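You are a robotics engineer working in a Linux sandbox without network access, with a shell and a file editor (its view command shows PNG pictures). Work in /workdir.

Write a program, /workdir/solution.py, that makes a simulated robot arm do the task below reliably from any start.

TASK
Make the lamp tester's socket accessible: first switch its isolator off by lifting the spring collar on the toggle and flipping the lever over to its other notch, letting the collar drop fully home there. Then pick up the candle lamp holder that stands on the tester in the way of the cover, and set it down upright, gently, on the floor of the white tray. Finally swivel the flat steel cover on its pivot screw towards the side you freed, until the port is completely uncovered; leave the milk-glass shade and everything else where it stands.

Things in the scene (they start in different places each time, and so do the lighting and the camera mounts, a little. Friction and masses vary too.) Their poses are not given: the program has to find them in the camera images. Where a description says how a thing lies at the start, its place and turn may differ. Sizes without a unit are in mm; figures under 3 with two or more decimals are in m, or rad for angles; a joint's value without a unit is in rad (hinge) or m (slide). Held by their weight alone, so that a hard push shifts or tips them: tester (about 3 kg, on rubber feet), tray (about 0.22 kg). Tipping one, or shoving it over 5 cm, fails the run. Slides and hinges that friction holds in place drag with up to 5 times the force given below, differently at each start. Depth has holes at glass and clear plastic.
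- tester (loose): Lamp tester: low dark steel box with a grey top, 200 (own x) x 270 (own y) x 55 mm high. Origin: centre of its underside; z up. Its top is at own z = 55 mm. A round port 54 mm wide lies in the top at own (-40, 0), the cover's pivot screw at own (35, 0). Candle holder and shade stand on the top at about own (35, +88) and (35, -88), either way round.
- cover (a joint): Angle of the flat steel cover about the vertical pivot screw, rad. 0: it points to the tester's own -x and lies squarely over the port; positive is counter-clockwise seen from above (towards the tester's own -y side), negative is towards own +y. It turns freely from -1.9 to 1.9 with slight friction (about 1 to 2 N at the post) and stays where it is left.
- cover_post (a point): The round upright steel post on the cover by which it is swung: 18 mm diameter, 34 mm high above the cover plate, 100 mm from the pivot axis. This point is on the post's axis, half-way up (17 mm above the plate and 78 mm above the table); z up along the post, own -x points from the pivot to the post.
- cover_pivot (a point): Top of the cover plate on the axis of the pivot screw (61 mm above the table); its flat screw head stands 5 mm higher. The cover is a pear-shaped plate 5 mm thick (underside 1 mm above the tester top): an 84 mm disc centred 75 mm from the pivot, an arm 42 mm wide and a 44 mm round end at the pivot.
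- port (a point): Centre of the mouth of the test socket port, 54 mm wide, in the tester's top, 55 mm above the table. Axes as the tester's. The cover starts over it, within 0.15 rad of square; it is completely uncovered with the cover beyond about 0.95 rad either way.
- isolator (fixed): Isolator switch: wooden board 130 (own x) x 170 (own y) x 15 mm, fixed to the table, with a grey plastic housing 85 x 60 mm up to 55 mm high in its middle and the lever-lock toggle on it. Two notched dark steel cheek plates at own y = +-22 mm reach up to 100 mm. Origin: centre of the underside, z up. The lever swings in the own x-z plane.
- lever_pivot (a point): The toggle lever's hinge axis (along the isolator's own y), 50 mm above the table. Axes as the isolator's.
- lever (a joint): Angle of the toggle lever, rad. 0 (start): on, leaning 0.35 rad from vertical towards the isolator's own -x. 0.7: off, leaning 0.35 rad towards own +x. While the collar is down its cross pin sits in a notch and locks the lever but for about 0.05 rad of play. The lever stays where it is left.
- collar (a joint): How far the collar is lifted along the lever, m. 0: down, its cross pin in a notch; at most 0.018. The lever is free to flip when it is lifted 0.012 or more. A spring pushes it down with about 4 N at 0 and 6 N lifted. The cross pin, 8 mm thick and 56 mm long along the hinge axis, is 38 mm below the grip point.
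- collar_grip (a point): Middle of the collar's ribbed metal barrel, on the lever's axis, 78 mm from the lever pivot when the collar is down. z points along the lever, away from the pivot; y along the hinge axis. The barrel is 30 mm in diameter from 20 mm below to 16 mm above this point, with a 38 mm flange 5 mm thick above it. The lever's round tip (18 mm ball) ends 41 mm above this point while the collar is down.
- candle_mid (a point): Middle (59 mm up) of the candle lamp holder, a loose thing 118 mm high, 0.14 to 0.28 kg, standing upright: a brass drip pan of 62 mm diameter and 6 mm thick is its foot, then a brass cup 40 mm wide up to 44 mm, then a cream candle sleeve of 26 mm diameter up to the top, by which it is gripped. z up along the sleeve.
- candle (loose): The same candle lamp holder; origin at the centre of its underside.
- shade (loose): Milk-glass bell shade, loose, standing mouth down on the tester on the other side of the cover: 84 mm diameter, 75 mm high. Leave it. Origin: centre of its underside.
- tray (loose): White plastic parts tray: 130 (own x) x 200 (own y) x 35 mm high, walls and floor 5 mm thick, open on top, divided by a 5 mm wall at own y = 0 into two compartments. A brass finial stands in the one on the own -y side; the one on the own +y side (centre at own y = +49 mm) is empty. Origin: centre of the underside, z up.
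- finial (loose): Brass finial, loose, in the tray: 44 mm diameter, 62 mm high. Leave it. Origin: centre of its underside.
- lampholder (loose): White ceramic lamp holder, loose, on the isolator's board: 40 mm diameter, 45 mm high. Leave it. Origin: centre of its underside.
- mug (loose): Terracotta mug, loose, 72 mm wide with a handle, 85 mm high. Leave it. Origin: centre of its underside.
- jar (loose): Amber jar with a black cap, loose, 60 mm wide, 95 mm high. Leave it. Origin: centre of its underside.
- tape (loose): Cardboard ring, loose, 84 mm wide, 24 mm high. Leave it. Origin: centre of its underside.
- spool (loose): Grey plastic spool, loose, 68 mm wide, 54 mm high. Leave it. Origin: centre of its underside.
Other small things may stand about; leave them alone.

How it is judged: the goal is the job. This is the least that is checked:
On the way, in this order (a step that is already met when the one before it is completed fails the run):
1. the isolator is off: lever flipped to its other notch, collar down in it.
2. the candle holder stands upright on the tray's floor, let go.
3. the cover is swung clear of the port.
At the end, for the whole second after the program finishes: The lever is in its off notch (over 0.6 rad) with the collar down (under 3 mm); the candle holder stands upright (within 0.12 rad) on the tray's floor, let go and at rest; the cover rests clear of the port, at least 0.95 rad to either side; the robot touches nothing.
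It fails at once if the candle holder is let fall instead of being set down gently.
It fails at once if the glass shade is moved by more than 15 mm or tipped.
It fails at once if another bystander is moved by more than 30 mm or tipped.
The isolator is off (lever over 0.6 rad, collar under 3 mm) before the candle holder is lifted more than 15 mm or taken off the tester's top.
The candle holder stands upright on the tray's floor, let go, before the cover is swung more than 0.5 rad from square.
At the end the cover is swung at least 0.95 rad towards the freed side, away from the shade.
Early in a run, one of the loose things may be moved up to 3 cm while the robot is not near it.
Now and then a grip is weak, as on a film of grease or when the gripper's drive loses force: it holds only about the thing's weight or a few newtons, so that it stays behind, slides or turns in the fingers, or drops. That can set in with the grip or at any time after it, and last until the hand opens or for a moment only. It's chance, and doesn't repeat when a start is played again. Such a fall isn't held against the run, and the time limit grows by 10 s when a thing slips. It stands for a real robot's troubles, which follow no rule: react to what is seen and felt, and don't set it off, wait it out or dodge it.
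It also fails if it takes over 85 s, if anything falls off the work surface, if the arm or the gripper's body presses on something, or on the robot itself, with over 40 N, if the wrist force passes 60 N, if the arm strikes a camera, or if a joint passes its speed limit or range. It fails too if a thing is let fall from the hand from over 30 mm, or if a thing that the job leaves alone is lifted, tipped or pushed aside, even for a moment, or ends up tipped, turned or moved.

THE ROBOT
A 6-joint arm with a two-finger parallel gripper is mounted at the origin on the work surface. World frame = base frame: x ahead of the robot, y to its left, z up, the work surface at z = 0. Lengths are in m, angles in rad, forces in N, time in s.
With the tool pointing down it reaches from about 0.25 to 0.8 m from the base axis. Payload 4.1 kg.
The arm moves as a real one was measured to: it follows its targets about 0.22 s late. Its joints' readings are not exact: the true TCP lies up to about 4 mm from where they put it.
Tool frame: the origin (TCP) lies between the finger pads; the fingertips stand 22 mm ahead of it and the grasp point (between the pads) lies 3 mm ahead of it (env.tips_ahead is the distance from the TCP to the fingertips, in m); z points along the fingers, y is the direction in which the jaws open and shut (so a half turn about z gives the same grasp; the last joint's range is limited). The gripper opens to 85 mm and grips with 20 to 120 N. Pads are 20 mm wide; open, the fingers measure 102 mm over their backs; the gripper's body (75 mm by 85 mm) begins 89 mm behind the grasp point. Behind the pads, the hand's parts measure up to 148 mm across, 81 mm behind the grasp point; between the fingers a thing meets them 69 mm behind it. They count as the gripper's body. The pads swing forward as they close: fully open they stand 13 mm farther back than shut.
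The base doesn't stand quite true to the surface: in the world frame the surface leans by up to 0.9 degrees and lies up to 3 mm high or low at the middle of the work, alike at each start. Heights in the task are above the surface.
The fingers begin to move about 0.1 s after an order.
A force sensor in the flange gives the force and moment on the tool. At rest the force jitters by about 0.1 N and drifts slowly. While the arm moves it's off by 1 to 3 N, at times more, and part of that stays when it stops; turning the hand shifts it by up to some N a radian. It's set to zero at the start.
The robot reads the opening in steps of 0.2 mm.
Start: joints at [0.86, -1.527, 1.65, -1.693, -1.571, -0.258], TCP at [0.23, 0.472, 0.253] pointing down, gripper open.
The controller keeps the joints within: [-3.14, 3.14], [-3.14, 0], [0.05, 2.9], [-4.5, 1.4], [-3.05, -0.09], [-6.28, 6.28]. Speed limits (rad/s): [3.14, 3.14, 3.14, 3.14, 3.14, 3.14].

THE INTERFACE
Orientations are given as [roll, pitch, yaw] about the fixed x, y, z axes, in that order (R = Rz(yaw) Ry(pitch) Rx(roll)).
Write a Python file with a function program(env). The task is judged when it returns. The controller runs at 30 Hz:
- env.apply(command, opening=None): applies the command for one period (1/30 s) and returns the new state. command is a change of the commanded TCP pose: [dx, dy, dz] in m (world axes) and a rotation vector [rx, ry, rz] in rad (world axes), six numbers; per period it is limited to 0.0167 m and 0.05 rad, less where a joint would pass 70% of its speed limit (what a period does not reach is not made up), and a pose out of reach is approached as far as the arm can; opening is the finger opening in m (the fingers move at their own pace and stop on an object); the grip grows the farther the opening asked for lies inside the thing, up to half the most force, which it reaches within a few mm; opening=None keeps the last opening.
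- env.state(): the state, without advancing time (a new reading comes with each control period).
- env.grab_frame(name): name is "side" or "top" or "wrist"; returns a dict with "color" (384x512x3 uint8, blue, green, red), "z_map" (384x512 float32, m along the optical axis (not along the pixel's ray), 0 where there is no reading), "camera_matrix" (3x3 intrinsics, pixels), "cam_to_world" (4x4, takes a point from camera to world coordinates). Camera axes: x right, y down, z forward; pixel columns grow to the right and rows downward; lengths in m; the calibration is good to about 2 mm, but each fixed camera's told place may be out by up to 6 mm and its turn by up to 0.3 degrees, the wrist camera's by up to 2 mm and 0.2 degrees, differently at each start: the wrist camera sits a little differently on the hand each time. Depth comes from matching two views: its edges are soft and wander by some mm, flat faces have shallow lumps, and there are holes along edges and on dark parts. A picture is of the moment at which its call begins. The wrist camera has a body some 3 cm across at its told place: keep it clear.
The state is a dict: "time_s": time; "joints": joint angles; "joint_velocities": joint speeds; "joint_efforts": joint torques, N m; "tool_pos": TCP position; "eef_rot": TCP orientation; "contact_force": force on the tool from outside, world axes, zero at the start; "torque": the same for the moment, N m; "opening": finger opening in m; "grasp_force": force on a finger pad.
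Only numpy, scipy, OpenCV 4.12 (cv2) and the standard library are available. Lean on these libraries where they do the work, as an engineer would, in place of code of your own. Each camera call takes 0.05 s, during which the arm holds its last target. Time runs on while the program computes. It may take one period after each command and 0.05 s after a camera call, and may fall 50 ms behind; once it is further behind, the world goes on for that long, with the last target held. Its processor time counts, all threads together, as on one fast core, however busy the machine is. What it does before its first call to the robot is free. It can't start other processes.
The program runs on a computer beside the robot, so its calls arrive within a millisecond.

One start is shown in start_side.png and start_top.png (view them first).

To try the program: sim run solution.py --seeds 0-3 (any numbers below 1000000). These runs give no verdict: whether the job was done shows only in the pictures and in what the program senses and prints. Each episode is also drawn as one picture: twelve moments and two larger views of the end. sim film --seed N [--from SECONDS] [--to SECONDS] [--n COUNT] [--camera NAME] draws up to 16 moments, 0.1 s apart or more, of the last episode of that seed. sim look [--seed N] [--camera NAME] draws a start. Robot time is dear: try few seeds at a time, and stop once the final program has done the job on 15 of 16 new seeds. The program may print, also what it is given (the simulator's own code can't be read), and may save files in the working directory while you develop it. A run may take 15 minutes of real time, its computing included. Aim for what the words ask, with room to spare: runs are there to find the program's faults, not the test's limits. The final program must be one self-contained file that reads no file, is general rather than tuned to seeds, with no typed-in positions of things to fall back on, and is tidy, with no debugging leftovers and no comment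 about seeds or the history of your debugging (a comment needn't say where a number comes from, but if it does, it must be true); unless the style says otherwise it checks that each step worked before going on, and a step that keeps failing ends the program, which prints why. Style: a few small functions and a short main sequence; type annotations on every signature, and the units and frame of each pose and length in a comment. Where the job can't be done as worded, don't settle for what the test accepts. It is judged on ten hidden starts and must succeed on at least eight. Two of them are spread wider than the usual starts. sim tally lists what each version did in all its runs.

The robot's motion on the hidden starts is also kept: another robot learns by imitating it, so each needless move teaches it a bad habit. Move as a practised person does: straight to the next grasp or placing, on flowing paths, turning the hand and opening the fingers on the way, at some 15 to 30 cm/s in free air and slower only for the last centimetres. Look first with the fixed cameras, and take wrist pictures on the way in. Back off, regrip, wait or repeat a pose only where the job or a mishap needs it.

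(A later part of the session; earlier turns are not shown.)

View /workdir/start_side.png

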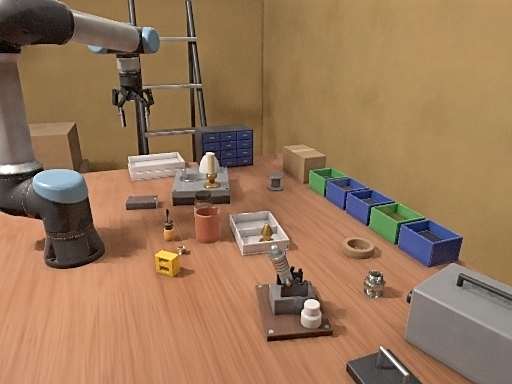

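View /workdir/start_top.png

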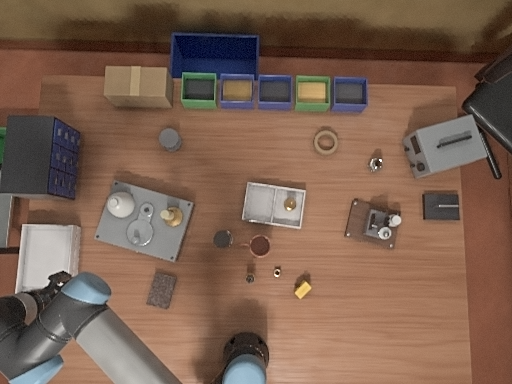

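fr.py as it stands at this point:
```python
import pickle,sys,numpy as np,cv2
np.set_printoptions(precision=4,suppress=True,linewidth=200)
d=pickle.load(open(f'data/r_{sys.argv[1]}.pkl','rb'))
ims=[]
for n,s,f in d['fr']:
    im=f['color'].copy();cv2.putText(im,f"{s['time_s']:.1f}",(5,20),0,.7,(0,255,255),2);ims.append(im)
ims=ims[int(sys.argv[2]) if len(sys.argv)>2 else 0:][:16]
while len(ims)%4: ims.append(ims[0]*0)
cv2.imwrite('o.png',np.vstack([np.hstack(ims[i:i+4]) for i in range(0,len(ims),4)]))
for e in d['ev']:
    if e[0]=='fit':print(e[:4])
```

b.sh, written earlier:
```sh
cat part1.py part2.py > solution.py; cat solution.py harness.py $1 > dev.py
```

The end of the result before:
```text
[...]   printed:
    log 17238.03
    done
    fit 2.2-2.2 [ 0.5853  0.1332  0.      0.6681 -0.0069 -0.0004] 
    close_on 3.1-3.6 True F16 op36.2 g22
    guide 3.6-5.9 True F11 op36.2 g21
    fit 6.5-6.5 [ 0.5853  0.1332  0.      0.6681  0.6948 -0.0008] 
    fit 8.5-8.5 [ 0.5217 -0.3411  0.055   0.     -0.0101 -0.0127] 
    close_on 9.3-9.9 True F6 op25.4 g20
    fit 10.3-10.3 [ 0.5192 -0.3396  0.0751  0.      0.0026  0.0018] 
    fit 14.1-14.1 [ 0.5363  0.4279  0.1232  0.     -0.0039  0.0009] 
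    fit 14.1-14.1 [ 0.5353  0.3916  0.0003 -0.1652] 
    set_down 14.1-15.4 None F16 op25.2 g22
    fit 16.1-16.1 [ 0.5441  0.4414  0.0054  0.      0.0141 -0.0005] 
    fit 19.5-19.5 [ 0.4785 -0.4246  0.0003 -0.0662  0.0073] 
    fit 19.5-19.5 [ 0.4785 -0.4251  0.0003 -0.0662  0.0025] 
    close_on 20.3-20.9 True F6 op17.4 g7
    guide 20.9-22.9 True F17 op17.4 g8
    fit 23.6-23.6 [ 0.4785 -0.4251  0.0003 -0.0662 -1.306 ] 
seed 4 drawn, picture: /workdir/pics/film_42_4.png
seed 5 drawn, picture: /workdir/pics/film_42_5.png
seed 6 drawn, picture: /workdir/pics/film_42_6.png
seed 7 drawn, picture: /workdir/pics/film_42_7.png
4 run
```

```bash
cd /workdir; cat > inj.py <<'E'
_I={'t':None,'n':0}
_carry0=carry
def carry(arm,scene,hold):
    if _I['t'] is None: _I['t']=_ENV[0].t+DELAY
    return _carry0(arm,scene,hold)
DELAY=1.3
def _inject(s,opening):
    if _I['t'] is not None and s.t>_I['t'] and _I['n']<14:
        _I['n']+=1
        return 0.028 if _I['n']<14 else s.op
    return opening
E
sh b.sh inj.py; sim run dev.py --seeds 4-7
```

```text
seed 4: ran (30.71 s, 0.17 s of it while the program computed)
  peaks (forces smoothed over 0.04 s; joint_speed as a share of its limit): {'wrist_N': 17.96, 'joint_speed': 0.39}
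  printed:
    log 17320.18
    the candle holder has fallen: looking for it
    done
    fit 2.9-2.9 [ 0.7028 -0.0979  0.     -0.5789 -0.022  -0.0007] 
    close_on 3.7-4.2 True F24 op36.2 g22
    guide 4.2-6.4 True F18 op36.2 g22
    fit 7.0-7.0 [ 0.7028 -0.0979  0.     -0.5789  0.6933 -0.0014] 
    fit 8.6-8.6 [0.5419 0.2181 0.0543 0.     0.0116 0.0044] 
    close_on 9.4-10.0 True F4 op25.4 g20
    fit 10.4-10.4 [ 0.5436  0.2174  0.0731  0.      0.0018 -0.0124] 
    fit 12.7-12.7 [ 0.4725 -0.2623  0.0243  0.      0.0187 -0.0207] 
    fit 13.5-13.5 [ 0.4613 -0.1219  0.0266  0.      0.7298 -1.5509] 
    fit 13.5-13.5 [ 0.3393 -0.0479  0.0606  0.     -0.032   1.5816] 
    close_on 17.5-18.1 True F4 op25.1 g10
    fit 18.5-18.5 [ 0.4616 -0.1212  0.0447  0.      0.7353 -1.5428] 
    fit 20.7-20.7 [ 0.4879 -0.2739  0.1045  0.      0.0577 -0.0356] 
    fit 20.7-20.7 [ 0.5059 -0.3373 -0.0012 -0.0183] 
    set_down 20.7-22.1 None F10 op25.1 g11
    fit 22.8-22.8 [ 0.5068 -0.2878  0.0031  0.      0.0039  0.0097] 
    fit 25.1-25.1 [ 0.4986  0.3087 -0.001   0.0621  0.1594] 
    fit 25.1-25.1 [ 0.4981  0.3075 -0.001   0.0621  0.1479] 
    close_on 25.9-26.5 True F8 op17.4 g8
    guide 26.5-28.3 True F18 op17.4 g8
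    fit 29.0-29.0 [ 0.4981  0.3075 -0.001   0.0621  1.281 ] 
seed 5: ran (30.37 s, 0.1 s of it while the program computed)
  peaks (forces smoothed over 0.04 s; joint_speed as a share of its limit): {'wrist_N': 32.53, 'joint_speed': 0.61}
  printed:
    log 17320.31
    the candle holder has fallen: looking for it
    stopped: the candle holder could not be stood in the tray
    fit 2.1-2.1 [ 0.5631  0.3978  0.     -0.542  -0.0054 -0.0002] 
    close_on 3.0-3.6 True F15 op36.2 g22
    guide 3.6-5.8 True F11 op36.2 g22
    fit 6.4-6.4 [ 0.5631  0.3978  0.     -0.542   0.6981  0.0003] 
    fit 9.6-9.6 [ 0.528  -0.4717  0.0557  0.      0.0014  0.0011] 
    close_on 10.4-11.0 True F3 op25.4 g20
    fit 11.4-11.4 [ 0.5266 -0.4722  0.0762  0.      0.0036 -0.0045] 
    fit 13.8-13.8 [ 0.5679  0.0419  0.025   0.      0.1199 -0.0358] 
    fit 14.1-14.1 [ 0.4917 -0.2052  0.0275  0.     -0.2496 -1.6966] 
    fit 14.1-14.1 [ 0.4254  0.0775  0.0726  0.      1.6615 -0.0555] 
    fit 14.1-14.1 [ 0.577   0.0199  0.0187  0.     -1.2428  0.8739] 
    close_on 18.4-19.0 True F3 op25.1 g11
    fit 19.4-19.4 [ 0.4932 -0.205   0.0463  0.     -0.242  -1.6817] 
    fit 21.8-21.8 [ 0.5427  0.0526  0.1138  0.     -0.0371 -0.0335] 
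    fit 21.8-21.8 [ 0.504   0.021  -0.0001 -0.6545] 
    set_down 21.8-22.8 None F23 op25.1 g10
    fit 23.5-23.5 [0.5406 0.1082 0.0248 0.     0.1784 0.1173] 
    close_on 25.6-26.2 False F9 op24.9 g0
    fit 26.9-26.9 [ 0.5623  0.1506  0.0023  0.      0.3483 -0.0932] 
    close_on 27.8-28.3 False F31 op43.7 g62
    fit 29.0-29.0 [ 0.5596  0.1197  0.0234  0.      0.1055 -0.1786] 
seed 6: ran (27.33 s, 0.13 s of it while the program computed)
  peaks (forces smoothed over 0.04 s; joint_speed as a share of its limit): {'wrist_N': 16.91, 'joint_speed': 0.32}
  printed:
    log 17320.03
    the grip is weak: taking a new one
    the grip is weak: taking a new one
    stopped: the candle holder could not be stood in the tray
    fit 2.1-2.1 [ 0.5922  0.3678  0.     -0.094  -0.0016 -0.0006] 
    close_on 3.0-3.6 True F21 op36.2 g22
    guide 3.6-5.8 True F15 op36.2 g21
    fit 6.4-6.4 [ 0.5922  0.3678  0.     -0.094   0.7025  0.0001] 
    fit 8.9-8.9 [ 0.5492 -0.2874  0.0515  0.      0.0114 -0.0022] 
    close_on 9.7-10.3 True F4 op25.4 g20
    fit 10.7-10.7 [ 0.548  -0.2884  0.0719  0.      0.0039 -0.0031] 
    fit 12.1-12.1 [ 0.6375 -0.0524  0.107   0.     -0.0009  0.0009] 
    fit 12.1-12.1 [ 0.6645 -0.0632 -0.0023  0.2976] 
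    set_down 12.1-13.2 None F19 op24.9 g9
    fit 14.0-14.0 [0.6466 0.0002 0.0071 0.     0.2433 0.1208] 
    close_on 14.7-15.2 True F13 op24.9 g7
    fit 15.7-15.7 [0.6511 0.0107 0.0079 0.     0.2601 0.033 ] 
    fit 16.0-16.0 [ 0.6555  0.0226  0.0144  0.      0.4188 -0.1483] 
    set_down 16.0-17.9 None F2 op24.9 g0
    fit 18.6-18.6 [ 0.6692 -0.0416  0.01    0.     -0.0142 -0.4299] 
    close_on 20.0-20.6 False F2 op24.9 g0
    fit 21.3-21.3 [0.6497 0.0104 0.0082 0.     0.2782 0.0831] 
    close_on 22.1-22.7 True F9 op24.9 g4
    fit 23.1-23.1 [ 0.6626  0.0193  0.0097  0.      0.2655 -0.245 ] 
    fit 23.5-23.5 [ 0.6464  0.0196  0.0523  0.      0.0863 -0.0131] 
    set_down 23.5-25.2 None F9 op24.9 g4
    fit 26.0-26.0 [0.6614 0.0294 0.0172 0.     0.6543 0.2019] 
seed 7: ran (28.98 s, 0.08 s of it while the program computed)
  peaks (forces smoothed over 0.04 s; joint_speed as a share of its limit): {'wrist_N': 57.7, 'joint_speed': 0.65}
  printed:
    log 17320.41
    the candle holder has fallen: looking for it
    the grip is weak: taking a new one
    stopped: the candle holder could not be stood in the tray
    fit 2.2-2.2 [ 0.5854  0.133   0.      0.6602 -0.0082 -0.0004] 
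    close_on 3.0-3.5 True F16 op36.2 g22
    guide 3.5-5.8 True F11 op36.2 g21
    fit 6.4-6.4 [ 0.5854  0.133   0.      0.6602  0.6946 -0.0007] 
    fit 8.4-8.4 [ 0.5213 -0.3403  0.055   0.      0.0036 -0.0055] 
    close_on 9.2-9.8 True F5 op25.4 g20
    fit 10.2-10.2 [ 0.5192 -0.34    0.0751  0.      0.0001  0.0023] 
    fit 12.5-12.5 [0.5359 0.4311 0.005  0.     0.     0.    ] 
    fit 13.1-13.1 [0.3464 0.0615 0.0603 0.     0.159  1.6526] 
    fit 13.1-13.1 [ 0.5981  0.1385  0.1072  0.     -1.4993  0.9852] 
    fit 13.1-13.1 [ 0.5233 -0.0803 -0.0005  0.     -0.0113  0.0036] 
    close_on 15.7-16.8 False F3 op24.9 g0
    fit 17.5-17.5 [ 0.5979  0.1382  0.1013  0.     -0.2029  0.2799] 
    close_on 19.1-20.2 True F42 op25.4 g19
    fit 20.6-20.6 [ 0.5993  0.146   0.1011  0.     -0.1819  0.2372] 
    fit 21.4-21.4 [ 0.6007  0.1415  0.1006  0.     -0.3076  0.204 ] 
    set_down 21.4-23.6 None F3 op24.9 g0
    fit 24.3-24.3 [0.603  0.1483 0.0876 0.     0.0347 0.0258] 
    close_on 25.8-26.9 False F2 op24.9 g0
    fit 27.6-27.6 [ 0.6063  0.1444  0.0827  0.     -0.1114  0.0071] 
seed 4 drawn, picture: /workdir/pics/film_46_4.png
seed 5 drawn, picture: /workdir/pics/film_46_5.png
seed 6 drawn, picture: /workdir/pics/film_46_6.png
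seed 7 drawn, picture: /workdir/pics/film_46_7.png
4 run
```

```bash
cd /workdir; for t in 17320.31 17320.03 17320.41; do python3 fr.py $t 4 >/dev/null; cp o.png o_$t.png; done
```

View /workdir/o_17320.31.png

View /workdir/o_17320.03.png

View /workdir/o_17320.41.png

View /workdir/pics/film_46_4.png

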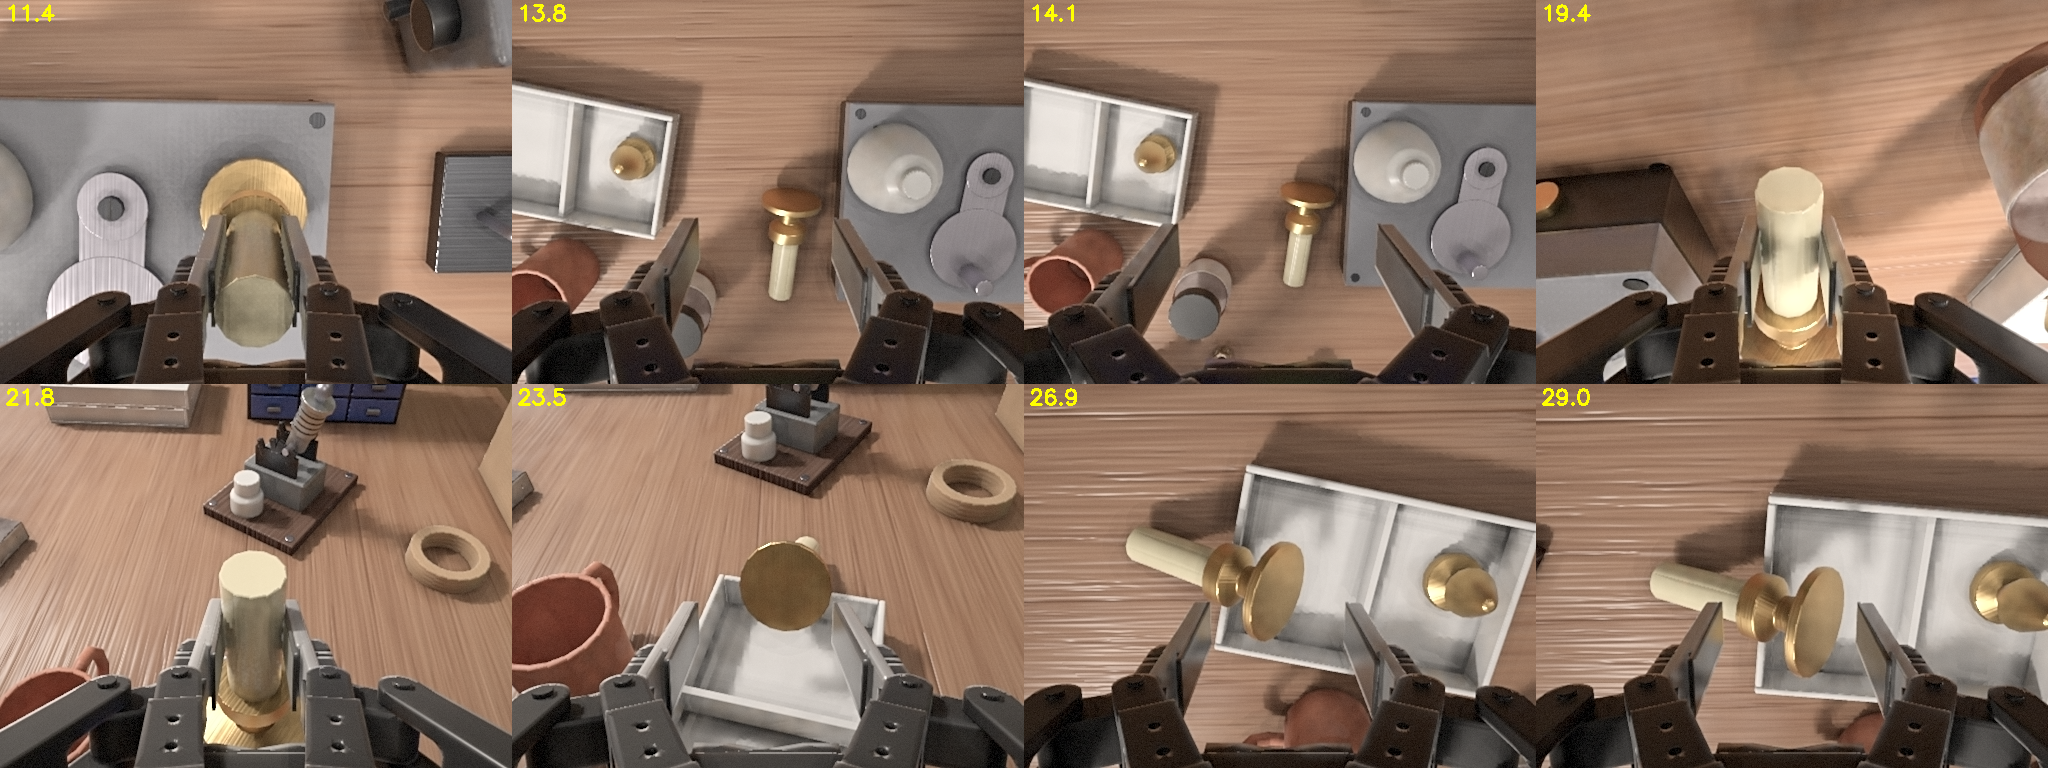

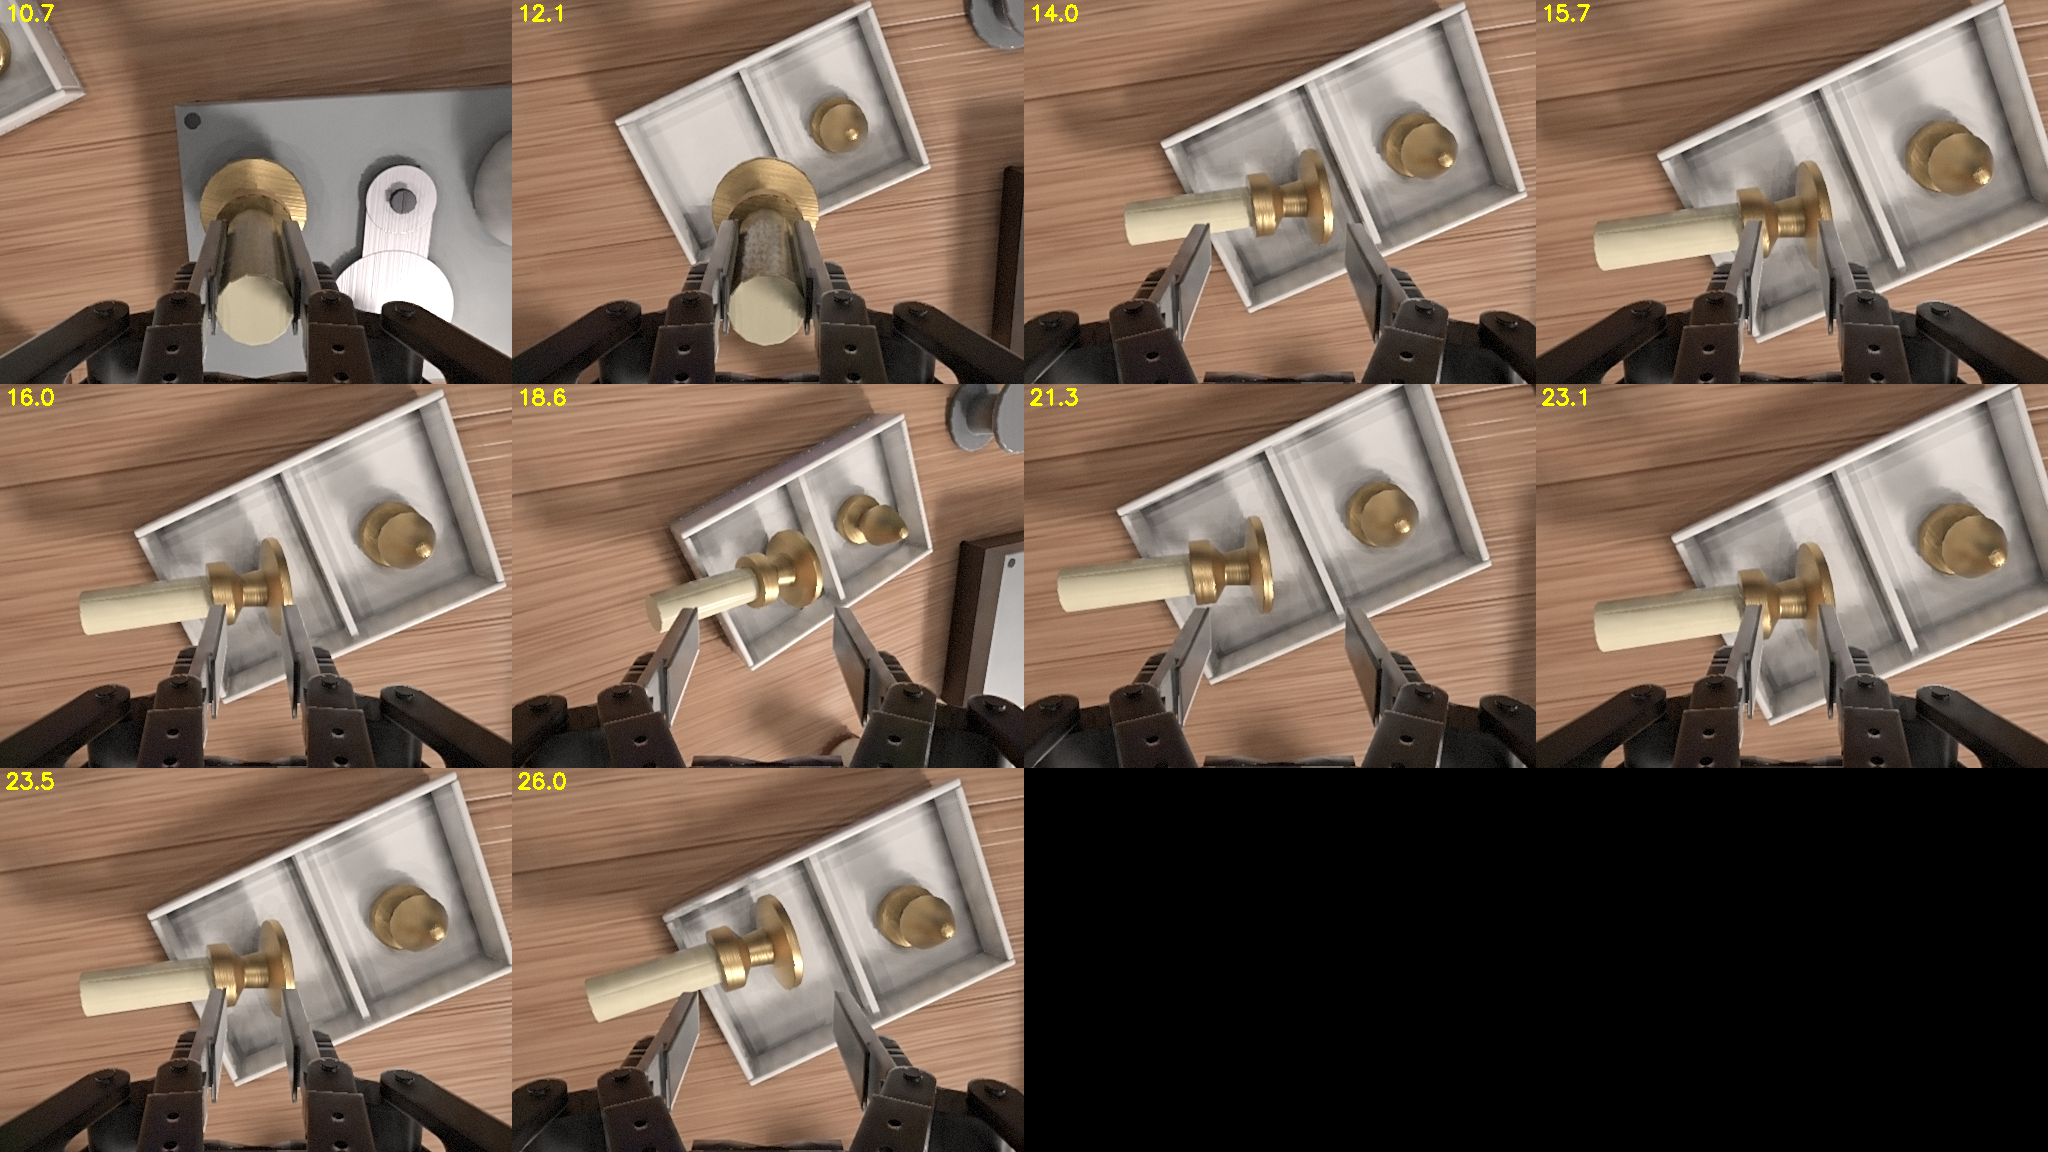

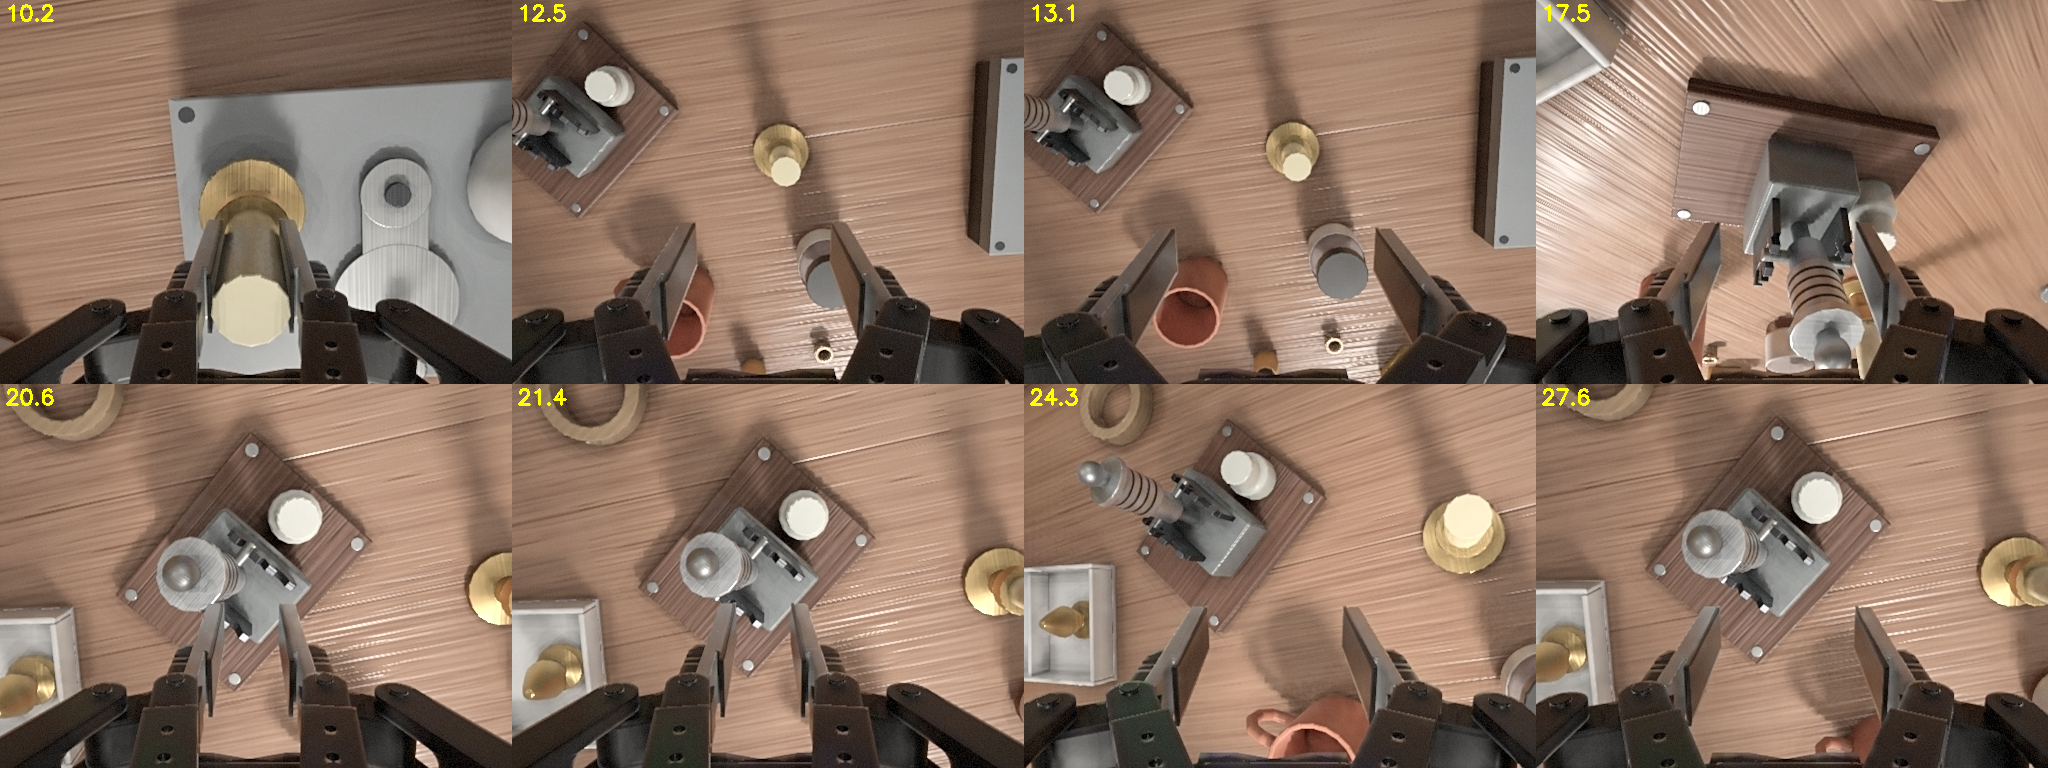

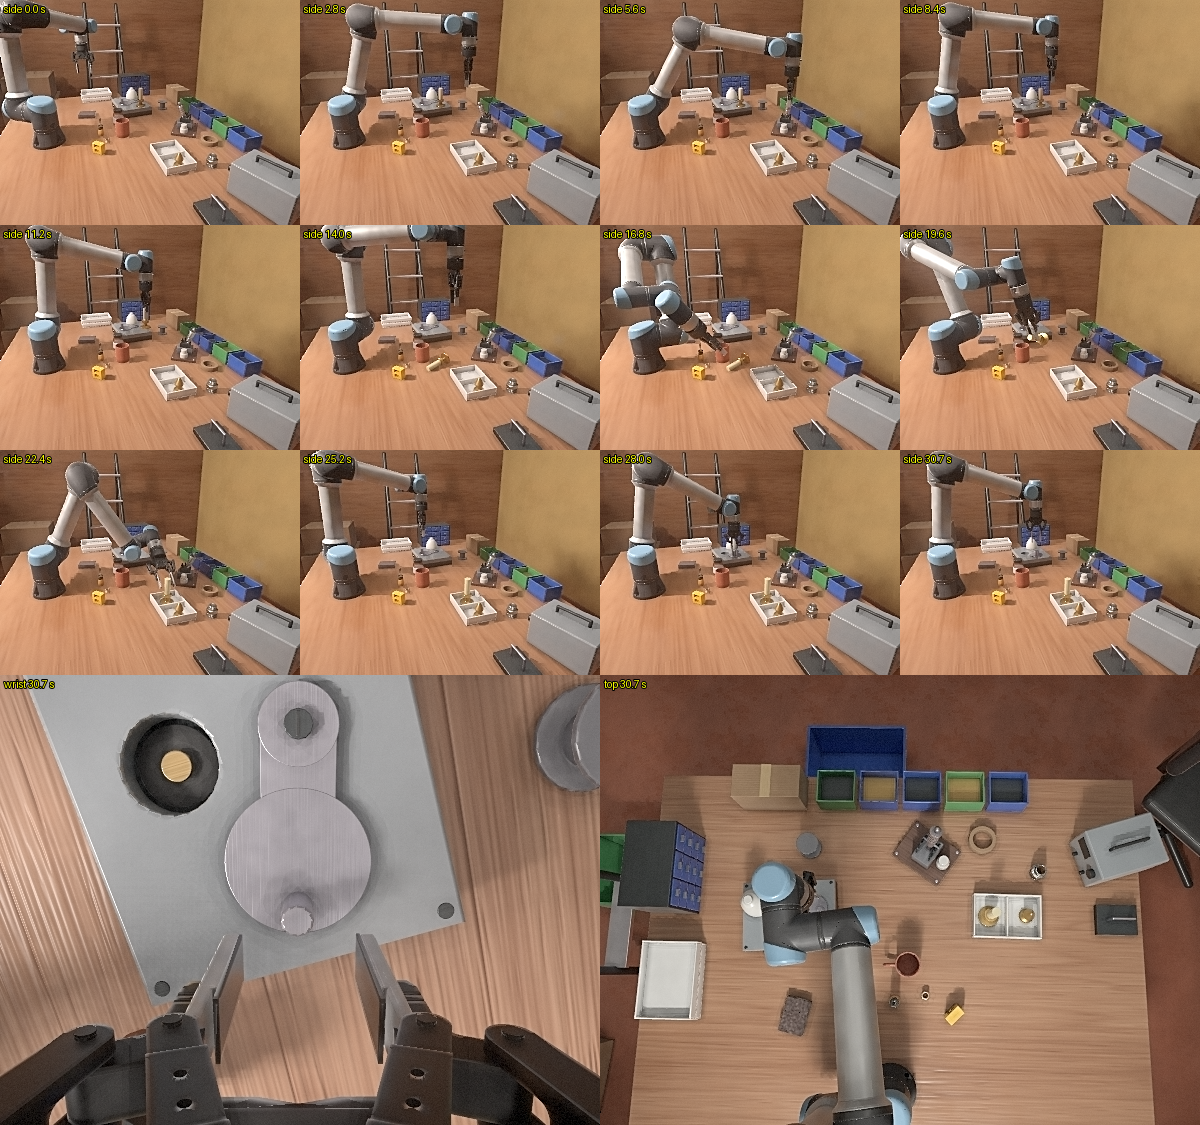

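```bash
cd /workdir; rm o_*.png; cat > t7.py <<'E'
import pickle,cv2,numpy as np
ims=[]
for t,ks in(('17320.31',(0,6,10)),('17320.03',(0,6)),('17320.41',(0,6)),('17320.18',(6,))):
    d=pickle.load(open(f'data/r_{t}.pkl','rb'))
    for k in ks:
        im=d['fr'][k][2]['color'].copy();h,s,v=cv2.split(cv2.cvtColor(im,cv2.COLOR_BGR2HSV))
        im[(h>=16)&(h<=35)&(s>30)]=(255,0,0);ims.append(im)
cv2.imwrite('o.png',np.vstack([np.hstack(ims[:4]),np.hstack(ims[4:])]))
E
python3 t7.py
```

View /workdir/o.png

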